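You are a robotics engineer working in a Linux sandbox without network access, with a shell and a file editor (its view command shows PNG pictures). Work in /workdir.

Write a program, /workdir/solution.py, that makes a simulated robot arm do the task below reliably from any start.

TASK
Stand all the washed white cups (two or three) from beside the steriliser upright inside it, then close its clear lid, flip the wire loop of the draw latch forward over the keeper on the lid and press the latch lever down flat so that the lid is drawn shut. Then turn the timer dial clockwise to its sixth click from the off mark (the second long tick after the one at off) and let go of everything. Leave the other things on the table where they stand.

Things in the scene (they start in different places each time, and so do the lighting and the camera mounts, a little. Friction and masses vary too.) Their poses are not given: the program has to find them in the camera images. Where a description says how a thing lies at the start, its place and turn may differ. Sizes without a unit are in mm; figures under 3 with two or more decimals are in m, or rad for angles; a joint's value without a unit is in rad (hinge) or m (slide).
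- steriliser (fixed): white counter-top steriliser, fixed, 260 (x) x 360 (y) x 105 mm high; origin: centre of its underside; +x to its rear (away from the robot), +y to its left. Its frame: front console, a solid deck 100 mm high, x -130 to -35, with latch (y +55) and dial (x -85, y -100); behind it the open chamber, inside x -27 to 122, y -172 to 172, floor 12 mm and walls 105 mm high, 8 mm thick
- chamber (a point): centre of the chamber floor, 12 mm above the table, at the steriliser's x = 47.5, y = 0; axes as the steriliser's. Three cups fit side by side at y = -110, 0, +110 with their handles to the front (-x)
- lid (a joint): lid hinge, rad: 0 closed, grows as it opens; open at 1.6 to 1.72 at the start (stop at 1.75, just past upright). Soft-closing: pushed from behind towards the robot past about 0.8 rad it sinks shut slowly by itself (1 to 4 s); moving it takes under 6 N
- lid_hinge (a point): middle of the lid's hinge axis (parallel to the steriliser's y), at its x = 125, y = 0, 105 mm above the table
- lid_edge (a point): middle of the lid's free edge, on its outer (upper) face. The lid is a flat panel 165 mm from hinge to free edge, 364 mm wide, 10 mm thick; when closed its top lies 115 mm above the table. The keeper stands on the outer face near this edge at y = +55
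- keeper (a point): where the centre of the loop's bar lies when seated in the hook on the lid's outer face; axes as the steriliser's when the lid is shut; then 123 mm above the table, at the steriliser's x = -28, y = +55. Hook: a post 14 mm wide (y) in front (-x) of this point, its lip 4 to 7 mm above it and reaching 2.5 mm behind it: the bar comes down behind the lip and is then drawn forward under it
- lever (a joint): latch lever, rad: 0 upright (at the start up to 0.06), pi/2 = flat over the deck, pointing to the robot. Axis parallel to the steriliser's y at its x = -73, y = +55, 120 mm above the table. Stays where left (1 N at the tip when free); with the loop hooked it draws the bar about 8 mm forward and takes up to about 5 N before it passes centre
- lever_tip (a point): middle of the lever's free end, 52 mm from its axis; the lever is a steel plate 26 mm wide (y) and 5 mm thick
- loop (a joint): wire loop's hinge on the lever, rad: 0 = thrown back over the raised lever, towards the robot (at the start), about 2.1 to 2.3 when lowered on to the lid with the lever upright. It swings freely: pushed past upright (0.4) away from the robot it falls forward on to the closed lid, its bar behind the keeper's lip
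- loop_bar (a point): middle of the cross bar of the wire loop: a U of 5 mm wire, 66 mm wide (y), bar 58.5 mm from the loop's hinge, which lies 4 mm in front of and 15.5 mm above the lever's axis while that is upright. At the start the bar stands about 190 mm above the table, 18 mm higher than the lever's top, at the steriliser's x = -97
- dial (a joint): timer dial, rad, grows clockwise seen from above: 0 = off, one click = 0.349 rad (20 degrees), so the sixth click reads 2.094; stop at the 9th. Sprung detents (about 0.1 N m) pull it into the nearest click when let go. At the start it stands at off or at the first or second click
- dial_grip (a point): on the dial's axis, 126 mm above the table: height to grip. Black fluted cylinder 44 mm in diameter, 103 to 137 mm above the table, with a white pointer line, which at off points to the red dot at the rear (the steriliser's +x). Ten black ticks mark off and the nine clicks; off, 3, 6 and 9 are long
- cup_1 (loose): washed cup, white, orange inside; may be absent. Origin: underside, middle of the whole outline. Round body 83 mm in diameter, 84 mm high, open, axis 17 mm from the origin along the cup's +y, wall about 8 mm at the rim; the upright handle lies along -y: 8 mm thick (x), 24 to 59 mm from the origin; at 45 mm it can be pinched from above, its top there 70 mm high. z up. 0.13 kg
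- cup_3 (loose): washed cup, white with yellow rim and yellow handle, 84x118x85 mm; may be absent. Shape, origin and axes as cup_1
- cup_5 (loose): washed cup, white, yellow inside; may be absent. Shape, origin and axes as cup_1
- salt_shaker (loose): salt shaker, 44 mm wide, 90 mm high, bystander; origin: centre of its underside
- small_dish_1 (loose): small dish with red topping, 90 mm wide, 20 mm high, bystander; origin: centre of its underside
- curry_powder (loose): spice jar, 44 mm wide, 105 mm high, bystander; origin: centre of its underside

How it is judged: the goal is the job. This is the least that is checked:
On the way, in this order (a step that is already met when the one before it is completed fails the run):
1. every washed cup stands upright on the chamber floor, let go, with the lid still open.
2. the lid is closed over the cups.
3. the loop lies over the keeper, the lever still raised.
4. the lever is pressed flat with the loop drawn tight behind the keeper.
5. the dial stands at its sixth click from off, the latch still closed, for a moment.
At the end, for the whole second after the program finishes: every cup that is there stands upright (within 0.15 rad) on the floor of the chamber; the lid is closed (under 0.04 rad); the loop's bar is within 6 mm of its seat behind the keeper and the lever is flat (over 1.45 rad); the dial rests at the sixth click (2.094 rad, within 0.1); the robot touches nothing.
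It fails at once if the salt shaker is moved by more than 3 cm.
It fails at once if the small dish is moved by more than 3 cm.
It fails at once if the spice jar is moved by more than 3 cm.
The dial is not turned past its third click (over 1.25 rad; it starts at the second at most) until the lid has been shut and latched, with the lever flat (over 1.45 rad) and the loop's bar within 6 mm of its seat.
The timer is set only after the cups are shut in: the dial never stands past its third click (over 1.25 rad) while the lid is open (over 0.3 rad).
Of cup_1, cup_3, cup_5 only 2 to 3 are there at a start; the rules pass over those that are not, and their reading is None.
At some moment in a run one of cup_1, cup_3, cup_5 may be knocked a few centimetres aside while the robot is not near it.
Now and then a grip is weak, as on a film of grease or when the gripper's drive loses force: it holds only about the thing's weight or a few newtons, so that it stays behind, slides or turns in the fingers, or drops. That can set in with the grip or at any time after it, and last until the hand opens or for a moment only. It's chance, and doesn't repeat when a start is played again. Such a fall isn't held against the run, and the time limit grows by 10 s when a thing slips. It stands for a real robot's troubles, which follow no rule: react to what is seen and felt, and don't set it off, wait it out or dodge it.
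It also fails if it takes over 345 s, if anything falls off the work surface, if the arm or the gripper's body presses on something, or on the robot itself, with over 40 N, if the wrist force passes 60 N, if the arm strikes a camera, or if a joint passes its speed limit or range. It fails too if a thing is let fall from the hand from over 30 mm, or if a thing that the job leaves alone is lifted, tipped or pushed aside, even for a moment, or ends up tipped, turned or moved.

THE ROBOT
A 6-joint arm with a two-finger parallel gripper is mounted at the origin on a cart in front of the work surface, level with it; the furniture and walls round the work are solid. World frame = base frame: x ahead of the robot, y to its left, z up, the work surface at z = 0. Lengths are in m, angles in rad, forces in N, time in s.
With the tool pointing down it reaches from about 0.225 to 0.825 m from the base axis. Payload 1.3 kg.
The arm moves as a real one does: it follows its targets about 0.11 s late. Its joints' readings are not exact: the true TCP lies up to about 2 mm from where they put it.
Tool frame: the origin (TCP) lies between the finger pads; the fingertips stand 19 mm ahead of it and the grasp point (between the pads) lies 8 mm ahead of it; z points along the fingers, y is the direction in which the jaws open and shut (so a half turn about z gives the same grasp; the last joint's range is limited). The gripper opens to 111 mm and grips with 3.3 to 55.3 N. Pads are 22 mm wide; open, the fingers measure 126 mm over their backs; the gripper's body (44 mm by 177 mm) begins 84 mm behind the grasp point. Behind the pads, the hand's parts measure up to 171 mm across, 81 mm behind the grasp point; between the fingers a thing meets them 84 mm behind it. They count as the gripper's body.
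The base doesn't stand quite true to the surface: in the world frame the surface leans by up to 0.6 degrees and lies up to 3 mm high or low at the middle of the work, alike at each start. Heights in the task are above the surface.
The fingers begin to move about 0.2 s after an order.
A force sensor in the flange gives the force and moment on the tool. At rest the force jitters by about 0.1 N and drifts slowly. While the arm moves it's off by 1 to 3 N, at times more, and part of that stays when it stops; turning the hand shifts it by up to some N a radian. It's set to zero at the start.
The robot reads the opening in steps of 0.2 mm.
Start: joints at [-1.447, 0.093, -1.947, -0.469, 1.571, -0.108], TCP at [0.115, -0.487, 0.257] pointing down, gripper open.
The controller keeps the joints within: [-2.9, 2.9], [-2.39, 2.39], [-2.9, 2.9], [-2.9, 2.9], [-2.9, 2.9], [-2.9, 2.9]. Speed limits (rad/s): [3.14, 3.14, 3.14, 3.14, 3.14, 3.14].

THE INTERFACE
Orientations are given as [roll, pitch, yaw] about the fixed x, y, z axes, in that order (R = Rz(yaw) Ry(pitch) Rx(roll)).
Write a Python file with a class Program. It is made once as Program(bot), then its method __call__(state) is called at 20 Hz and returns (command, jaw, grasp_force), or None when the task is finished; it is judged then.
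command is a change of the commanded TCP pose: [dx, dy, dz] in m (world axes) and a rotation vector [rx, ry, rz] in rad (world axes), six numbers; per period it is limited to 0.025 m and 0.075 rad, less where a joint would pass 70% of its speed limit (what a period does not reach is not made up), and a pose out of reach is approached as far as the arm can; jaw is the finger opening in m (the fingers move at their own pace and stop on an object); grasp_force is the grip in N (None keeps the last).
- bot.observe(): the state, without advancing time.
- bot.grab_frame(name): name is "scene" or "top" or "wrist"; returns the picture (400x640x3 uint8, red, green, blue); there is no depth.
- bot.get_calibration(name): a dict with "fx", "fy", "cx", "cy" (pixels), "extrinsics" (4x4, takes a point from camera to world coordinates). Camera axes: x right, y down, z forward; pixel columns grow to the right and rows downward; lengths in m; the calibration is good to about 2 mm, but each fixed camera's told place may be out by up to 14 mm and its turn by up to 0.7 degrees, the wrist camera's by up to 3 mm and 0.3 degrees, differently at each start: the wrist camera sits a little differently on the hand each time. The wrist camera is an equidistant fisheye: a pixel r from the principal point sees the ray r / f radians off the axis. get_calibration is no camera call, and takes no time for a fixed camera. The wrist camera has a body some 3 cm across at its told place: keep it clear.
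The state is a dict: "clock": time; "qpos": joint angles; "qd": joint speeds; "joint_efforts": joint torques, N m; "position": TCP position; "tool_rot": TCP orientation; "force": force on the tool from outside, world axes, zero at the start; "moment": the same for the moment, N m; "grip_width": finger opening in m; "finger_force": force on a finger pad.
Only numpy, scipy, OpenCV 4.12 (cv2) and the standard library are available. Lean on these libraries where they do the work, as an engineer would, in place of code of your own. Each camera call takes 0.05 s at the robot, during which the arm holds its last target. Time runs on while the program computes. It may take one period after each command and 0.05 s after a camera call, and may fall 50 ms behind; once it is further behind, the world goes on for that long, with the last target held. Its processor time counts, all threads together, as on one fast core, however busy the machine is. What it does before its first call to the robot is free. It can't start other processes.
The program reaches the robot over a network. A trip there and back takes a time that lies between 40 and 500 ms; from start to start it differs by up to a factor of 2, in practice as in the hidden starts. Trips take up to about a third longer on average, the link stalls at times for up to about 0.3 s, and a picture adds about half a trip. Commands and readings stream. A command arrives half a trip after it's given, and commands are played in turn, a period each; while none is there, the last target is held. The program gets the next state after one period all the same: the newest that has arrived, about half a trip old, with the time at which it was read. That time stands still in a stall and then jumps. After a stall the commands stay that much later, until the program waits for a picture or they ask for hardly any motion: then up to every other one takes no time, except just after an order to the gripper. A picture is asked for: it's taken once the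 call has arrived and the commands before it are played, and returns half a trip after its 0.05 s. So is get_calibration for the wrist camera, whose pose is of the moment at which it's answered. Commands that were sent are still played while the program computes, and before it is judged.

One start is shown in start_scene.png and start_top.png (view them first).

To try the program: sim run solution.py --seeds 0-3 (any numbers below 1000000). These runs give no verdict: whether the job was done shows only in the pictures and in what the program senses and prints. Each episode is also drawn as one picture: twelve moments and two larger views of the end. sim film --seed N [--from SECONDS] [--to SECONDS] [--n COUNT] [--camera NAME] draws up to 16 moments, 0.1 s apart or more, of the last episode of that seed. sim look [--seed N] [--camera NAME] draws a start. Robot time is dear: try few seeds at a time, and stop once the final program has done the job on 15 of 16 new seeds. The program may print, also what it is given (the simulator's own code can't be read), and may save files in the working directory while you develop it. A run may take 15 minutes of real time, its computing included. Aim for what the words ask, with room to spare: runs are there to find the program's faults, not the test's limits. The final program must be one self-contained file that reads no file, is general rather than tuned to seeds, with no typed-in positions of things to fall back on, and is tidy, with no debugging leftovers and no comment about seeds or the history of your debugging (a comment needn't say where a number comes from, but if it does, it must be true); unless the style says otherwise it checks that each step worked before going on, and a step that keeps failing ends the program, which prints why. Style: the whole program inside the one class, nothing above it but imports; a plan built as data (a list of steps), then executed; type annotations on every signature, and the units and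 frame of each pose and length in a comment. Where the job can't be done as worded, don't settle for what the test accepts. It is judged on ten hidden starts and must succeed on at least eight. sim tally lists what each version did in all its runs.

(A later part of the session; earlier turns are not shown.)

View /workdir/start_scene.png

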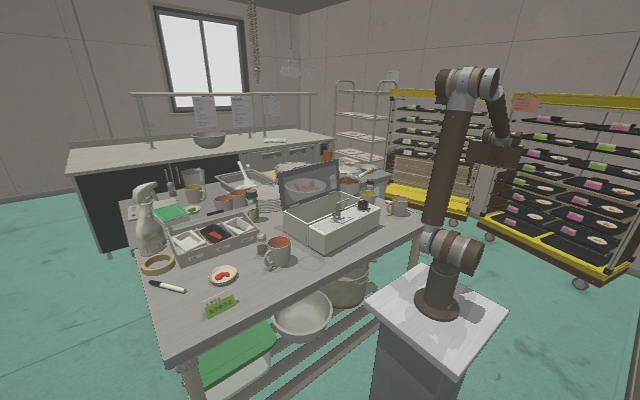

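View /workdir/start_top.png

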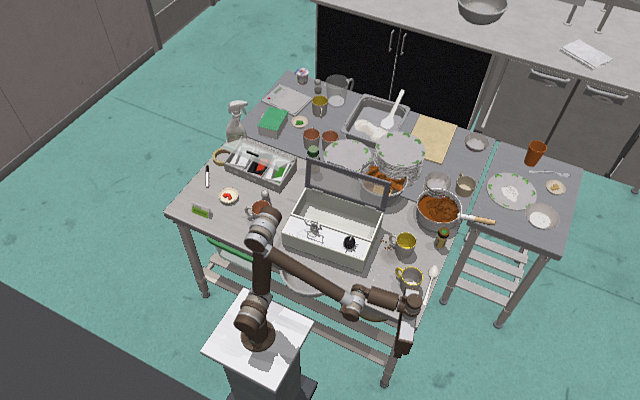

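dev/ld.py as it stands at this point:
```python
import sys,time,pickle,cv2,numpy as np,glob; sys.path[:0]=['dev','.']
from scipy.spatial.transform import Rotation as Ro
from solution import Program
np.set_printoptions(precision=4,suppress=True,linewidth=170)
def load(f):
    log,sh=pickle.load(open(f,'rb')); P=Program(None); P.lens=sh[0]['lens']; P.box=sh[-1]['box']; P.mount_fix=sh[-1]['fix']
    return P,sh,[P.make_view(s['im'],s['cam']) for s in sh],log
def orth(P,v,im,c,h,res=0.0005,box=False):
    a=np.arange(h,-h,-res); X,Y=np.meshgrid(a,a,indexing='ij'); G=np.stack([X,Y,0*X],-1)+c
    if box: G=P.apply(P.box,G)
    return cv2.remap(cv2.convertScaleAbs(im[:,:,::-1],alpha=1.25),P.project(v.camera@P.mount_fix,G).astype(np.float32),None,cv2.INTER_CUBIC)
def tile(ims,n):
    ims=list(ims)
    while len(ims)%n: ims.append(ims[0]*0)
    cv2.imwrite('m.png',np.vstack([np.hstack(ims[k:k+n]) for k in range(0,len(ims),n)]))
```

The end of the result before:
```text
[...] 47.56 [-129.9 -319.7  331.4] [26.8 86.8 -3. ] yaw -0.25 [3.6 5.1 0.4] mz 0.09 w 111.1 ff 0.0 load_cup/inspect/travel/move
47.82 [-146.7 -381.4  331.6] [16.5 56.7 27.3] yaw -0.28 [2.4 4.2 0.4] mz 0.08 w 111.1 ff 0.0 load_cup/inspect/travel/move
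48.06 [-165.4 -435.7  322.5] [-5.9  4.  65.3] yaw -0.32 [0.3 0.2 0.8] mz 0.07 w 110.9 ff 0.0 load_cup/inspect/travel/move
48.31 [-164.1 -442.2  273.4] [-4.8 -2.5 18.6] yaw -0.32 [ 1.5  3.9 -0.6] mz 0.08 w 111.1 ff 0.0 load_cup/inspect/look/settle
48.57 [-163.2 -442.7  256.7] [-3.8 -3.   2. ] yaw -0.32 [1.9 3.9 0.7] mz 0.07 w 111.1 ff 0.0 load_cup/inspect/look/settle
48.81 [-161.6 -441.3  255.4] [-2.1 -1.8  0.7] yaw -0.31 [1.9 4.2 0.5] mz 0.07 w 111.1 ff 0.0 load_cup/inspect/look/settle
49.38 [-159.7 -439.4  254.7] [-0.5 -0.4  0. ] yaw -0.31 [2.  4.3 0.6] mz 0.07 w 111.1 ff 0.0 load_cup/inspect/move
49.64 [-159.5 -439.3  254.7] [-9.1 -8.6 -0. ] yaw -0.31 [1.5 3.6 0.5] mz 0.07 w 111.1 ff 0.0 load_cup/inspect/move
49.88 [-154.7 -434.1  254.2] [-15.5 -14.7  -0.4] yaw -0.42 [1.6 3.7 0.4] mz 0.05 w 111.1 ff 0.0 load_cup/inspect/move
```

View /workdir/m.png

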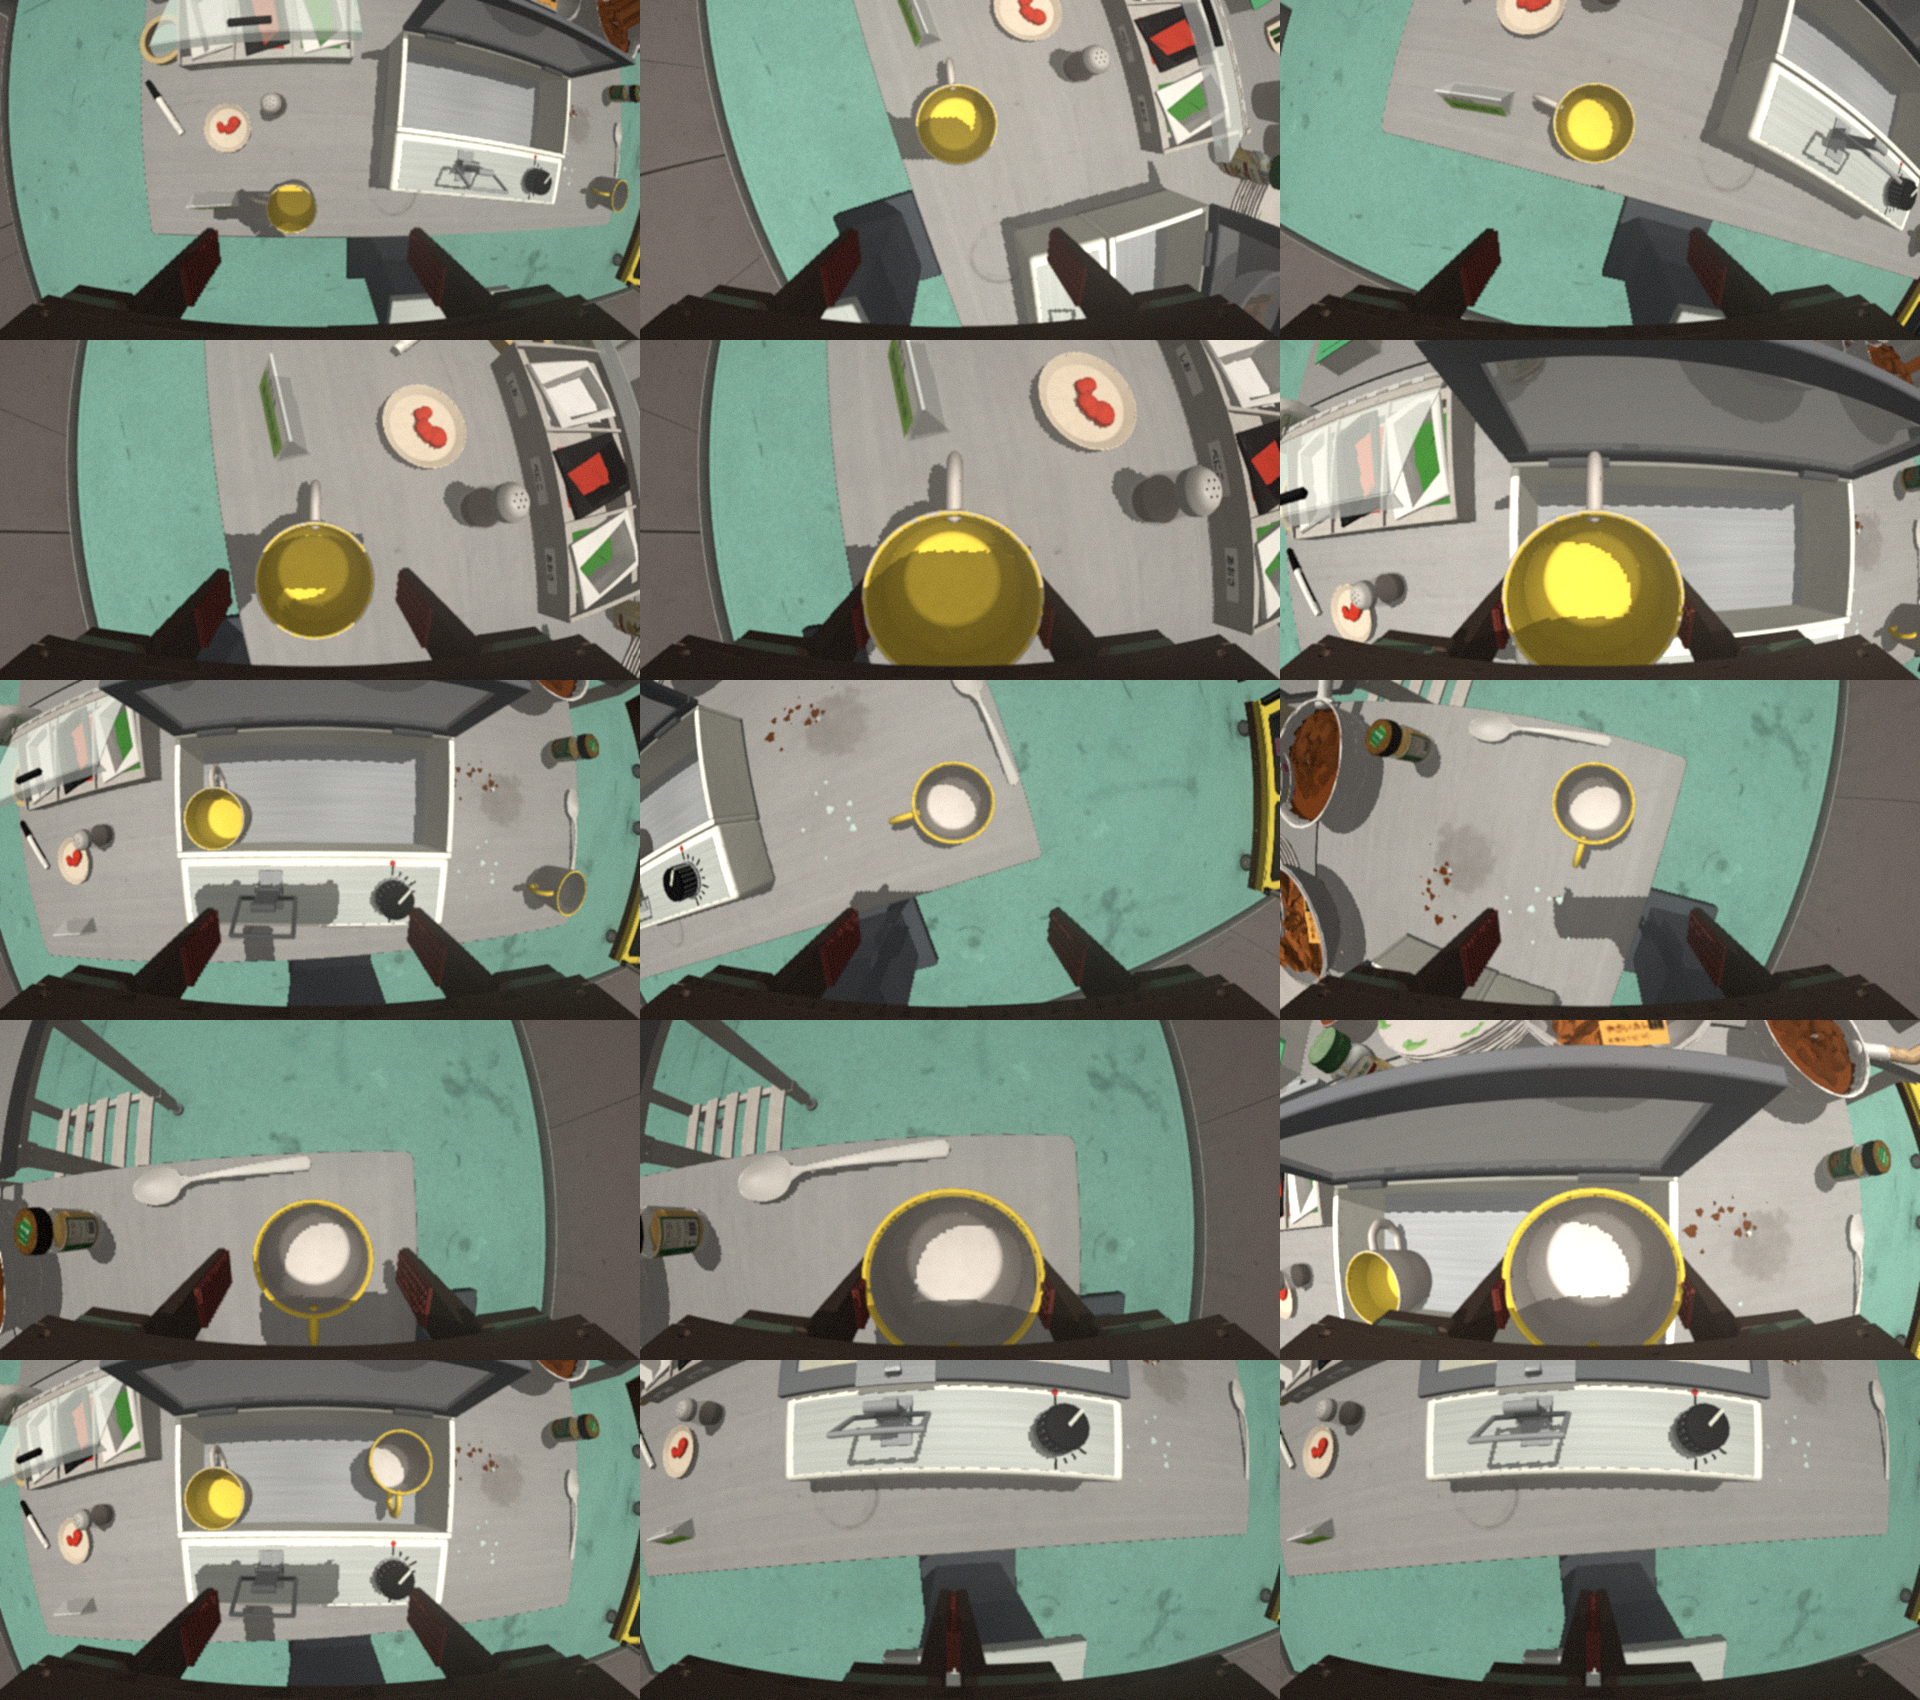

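```bash
cd /workdir; sim film --seed 1 --from 43 --to 46 --n 8 --camera wrist
cat > dev/t4.py <<'E'
from ld import *
o=[]
for f in sorted(glob.glob('d/ex2*')+glob.glob('d/a_*')):
    P,sh,V,log=load(f)
    cell=0.002
    def ring(im,r):
        return np.array([np.roll(im,np.rint(-r/cell*d[:2]).astype(int),(0,1)) for d in P.heading(np.linspace(0,2*np.pi,16,endpoint=False))])
    for v in V[:3]:
        g=P.grid(P.AREA,P.box[2,3]+0.085,cell)
        l=cv2.GaussianBlur(np.log(np.nan_to_num(P.sample(v,v.light,g))+10),(0,0),0.8); w=np.nan_to_num(P.sample(v,v.warm,g))
        a,b,c=ring(l,0.004),ring(l,0.011),ring(l,0.017)
        s=np.sort(np.minimum(np.clip(a-b,-1,0.08),np.clip(b-c,-1,0.08))+np.clip(a-c,-1,0.2),0)[:12].mean(0)*(w<0.15)
        g2=P.grid(P.AREA,P.box[2,3]+0.105,cell)
        gr=np.nan_to_num(P.sample(v,v.green,g2)); w2=np.nan_to_num(P.sample(v,v.warm,g2))
        j=np.clip(ring(gr,0.008),0,0.3).mean(0)*np.sort(np.clip(ring(w2,0.017),0,0.6),0)[:10].mean(0)
        r=[]
        for m in (s,j):
          for k in range(2):
            p=np.unravel_index(m.argmax(),m.shape); r.append((round(float(m[p]),3),g[p][:2])); m[np.linalg.norm(g-g[p],axis=2)<0.04]=0
        print(f,r)
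    o.append(cv2.remap(cv2.convertScaleAbs(sh[2]['im'][:,:,::-1],alpha=1.3),P.project(V[2].camera,P.grid((.3,.8,.1,.6),0.082,0.0012)[::-1,::-1]).astype(np.float32),None,cv2.INTER_CUBIC))
tile(o,4)
E
python3 dev/t4.py
```

View /workdir/m.png

```text
picture: /workdir/pics/part_0_1.png
d/a_57829.pkl [(0.269, array([0.682, 0.42 ])), (0.268, array([ 0.694, -0.436])), (0.18, array([ 0.692, -0.438])), (0.003, array([0.782, 0.144]))]
d/a_57829.pkl [(0.278, array([0.358, 0.29 ])), (0.271, array([ 0.694, -0.448])), (0.159, array([ 0.688, -0.434])), (0.005, array([ 0.642, -0.38 ]))]
d/a_57829.pkl [(0.28, array([0.572, 0.45 ])), (0.272, array([ 0.552, -0.382])), (0.112, array([ 0.69 , -0.434])), (0.01, array([ 0.646, -0.362]))]
d/a_59990.pkl [(0.26, array([0.656, 0.218])), (0.244, array([0.658, 0.268])), (0.165, array([ 0.666, -0.448])), (0.008, array([0.674, 0.254]))]
d/a_59990.pkl [(0.261, array([0.646, 0.51 ])), (0.237, array([0.64 , 0.326])), (0.131, array([ 0.664, -0.448])), (0.031, array([0.682, 0.284]))]
d/a_59990.pkl [(0.27, array([0.552, 0.396])), (0.254, array([0.642, 0.334])), (0.036, array([ 0.662, -0.446])), (0.011, array([ 0.638, -0.326]))]
d/ex2_23705.pkl [(0.273, array([ 0.444, -0.008])), (0.272, array([ 0.554, -0.474])), (0.18, array([ 0.66 , -0.448])), (0.005, array([0.688, 0.248]))]
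d/ex2_23705.pkl [(0.274, array([ 0.55 , -0.434])), (0.271, array([0.648, 0.508])), (0.169, array([ 0.658, -0.448])), (0.036, array([ 0.636, -0.384]))]
d/ex2_23705.pkl [(0.278, array([0.568, 0.384])), (0.264, array([0.646, 0.52 ])), (0.029, array([ 0.644, -0.354])), (0.017, array([ 0.658, -0.438]))]
d/ex2_81131.pkl [(0.28, array([0.528, 0.376])), (0.265, array([ 0.554, -0.47 ])), (0.18, array([ 0.668, -0.448])), (0.005, array([ 0.306, -0.498]))]
d/ex2_81131.pkl [(0.267, array([0.646, 0.512])), (0.257, array([ 0.55 , -0.428])), (0.172, array([ 0.666, -0.446])), (0.019, array([ 0.646, -0.382]))]
d/ex2_81131.pkl [(0.28, array([0.556, 0.4  ])), (0.277, array([ 0.552, -0.386])), (0.044, array([ 0.666, -0.442])), (0.02, array([ 0.642, -0.32 ]))]
```

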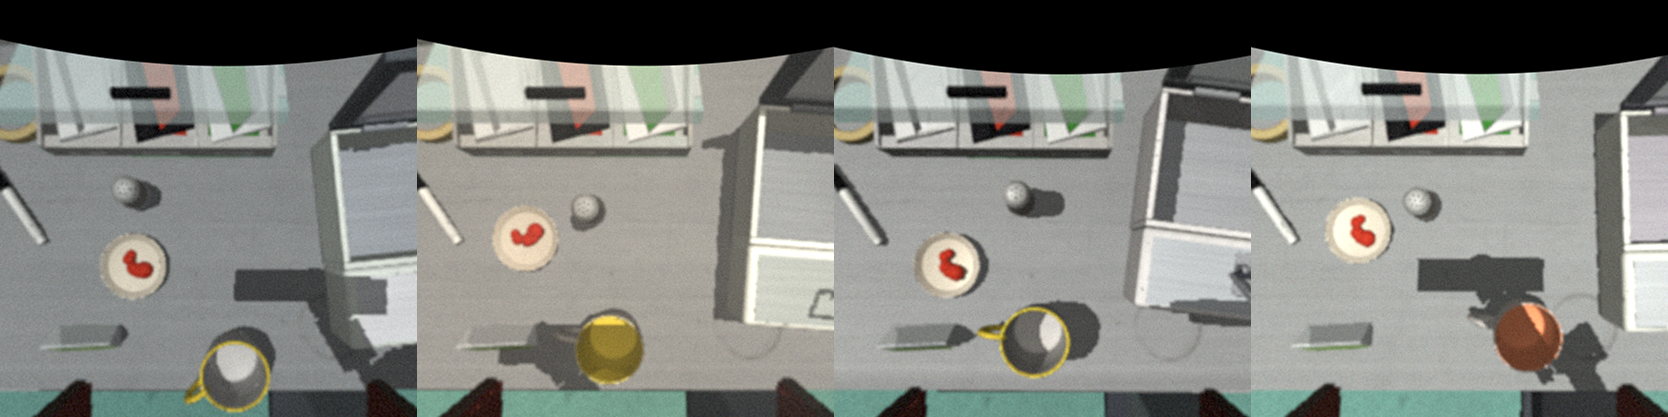

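View /workdir/pics/part_0_1.png

```bash
cd /workdir; cat > dev/t4.py <<'E'
from ld import *
for f in sorted(glob.glob('d/ex2*')+glob.glob('d/a_*')):
  P,sh,V,log=load(f)
  for z,R in ((0.075,0.018),(0.08,0.016),(0.08,0.018),(0.085,0.016)):
    cell=0.002
    g=P.grid(P.AREA,P.box[2,3]+z,cell)
    a=np.arange(-10,11)*cell; r=np.hypot(*np.meshgrid(a,a)); m=(r<=R).astype(np.float32); t=-r**2; t=(t-(t*m).sum()/m.sum())*m; t=(t/np.linalg.norm(t)).astype(np.float32)
    S=[]
    for v in V[:3]:
        l=np.log(np.nan_to_num(P.sample(v,v.light,g))+10)
        var=cv2.filter2D(l*l,-1,m)-cv2.filter2D(l,-1,m)**2/m.sum()
        S.append(cv2.filter2D(l,-1,t)/np.sqrt(var+0.003*m.sum()))
    s=np.sort(S,0)[1:].mean(0); o=[]
    for k in range(3):
        p=np.unravel_index(s.argmax(),s.shape); o.append((round(float(s[p]),2),g[p][:2])); s[np.linalg.norm(g-g[p],axis=2)<0.04]=0
    print(f,z,R,o)
E
python3 dev/t4.py
```

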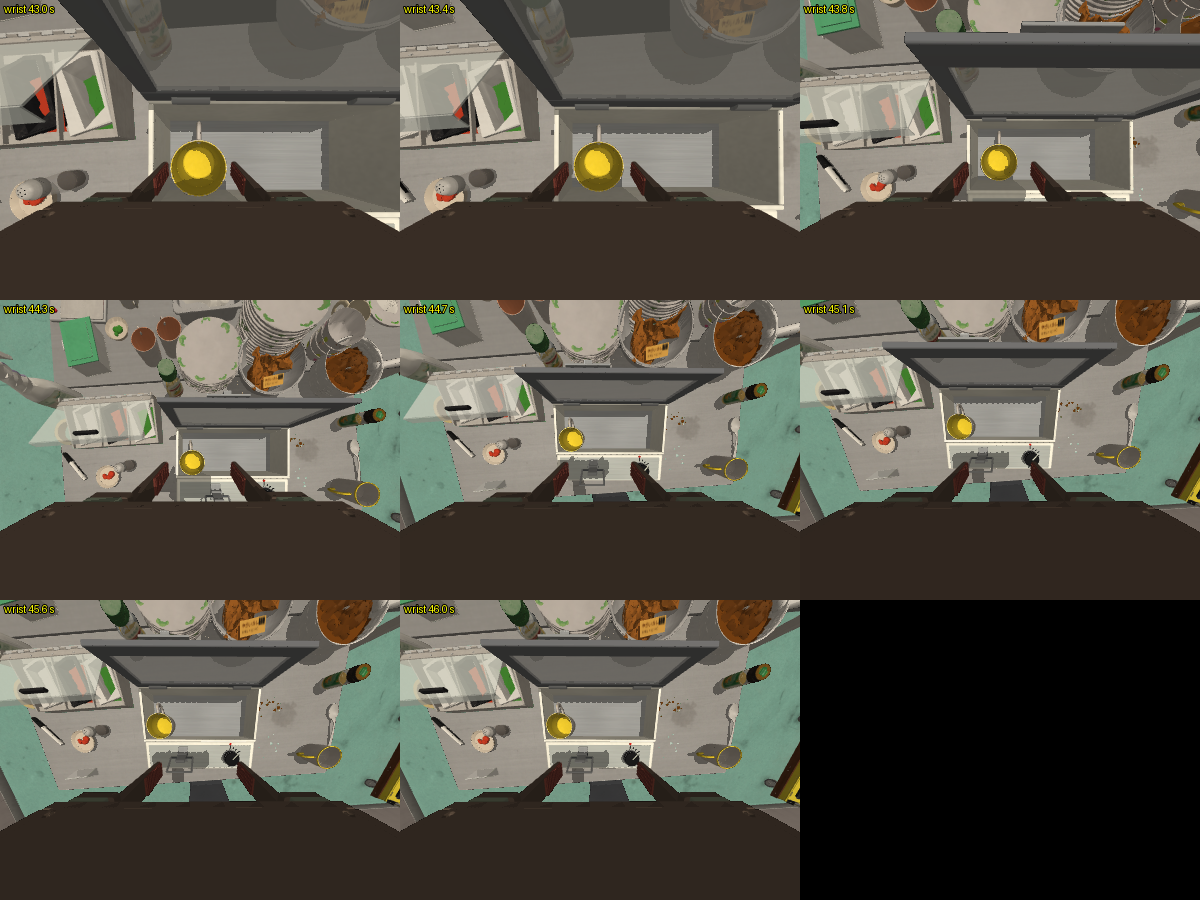

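```text
d/a_57829.pkl 0.075 0.018 [(0.7, array([0.646, 0.336])), (0.69, array([0.648, 0.524])), (0.56, array([0.634, 0.274]))]
d/a_57829.pkl 0.08 0.016 [(0.67, array([0.646, 0.336])), (0.65, array([0.646, 0.52 ])), (0.65, array([0.574, 0.456]))]
d/a_57829.pkl 0.08 0.018 [(0.66, array([0.646, 0.336])), (0.63, array([0.574, 0.458])), (0.63, array([0.648, 0.52 ]))]
d/a_57829.pkl 0.085 0.016 [(0.72, array([0.574, 0.456])), (0.61, array([0.644, 0.336])), (0.58, array([0.632, 0.264]))]
d/a_59990.pkl 0.075 0.018 [(0.71, array([0.648, 0.522])), (0.7, array([0.646, 0.334])), (0.68, array([0.664, 0.278]))]
d/a_59990.pkl 0.08 0.016 [(0.69, array([0.554, 0.398])), (0.68, array([0.644, 0.334])), (0.64, array([0.662, 0.274]))]
d/a_59990.pkl 0.08 0.018 [(0.68, array([0.554, 0.398])), (0.67, array([0.644, 0.334])), (0.67, array([0.662, 0.274]))]
d/a_59990.pkl 0.085 0.016 [(0.74, array([0.554, 0.398])), (0.64, array([0.644, 0.334])), (0.58, array([0.66, 0.27]))]
d/ex2_23705.pkl 0.075 0.018 [(0.71, array([0.646, 0.336])), (0.68, array([0.65 , 0.522])), (0.67, array([0.662, 0.278]))]
d/ex2_23705.pkl 0.08 0.016 [(0.69, array([0.57 , 0.392])), (0.66, array([0.646, 0.336])), (0.61, array([0.66 , 0.276]))]
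d/ex2_23705.pkl 0.08 0.018 [(0.66, array([0.646, 0.334])), (0.65, array([0.57 , 0.392])), (0.64, array([0.66 , 0.274]))]
d/ex2_23705.pkl 0.085 0.016 [(0.74, array([0.57, 0.39])), (0.6, array([0.644, 0.334])), (0.59, array([ 0.24 , -0.248]))]
d/ex2_81131.pkl 0.075 0.018 [(0.71, array([0.65 , 0.522])), (0.71, array([0.648, 0.336])), (0.69, array([0.662, 0.28 ]))]
d/ex2_81131.pkl 0.08 0.016 [(0.7, array([0.558, 0.404])), (0.64, array([0.66 , 0.276])), (0.64, array([0.646, 0.336]))]
d/ex2_81131.pkl 0.08 0.018 [(0.68, array([0.53 , 0.382])), (0.68, array([0.66 , 0.276])), (0.64, array([0.646, 0.334]))]
d/ex2_81131.pkl 0.085 0.016 [(0.73, array([0.558, 0.404])), (0.65, array([0.53 , 0.374])), (0.59, array([0.658, 0.272]))]
```

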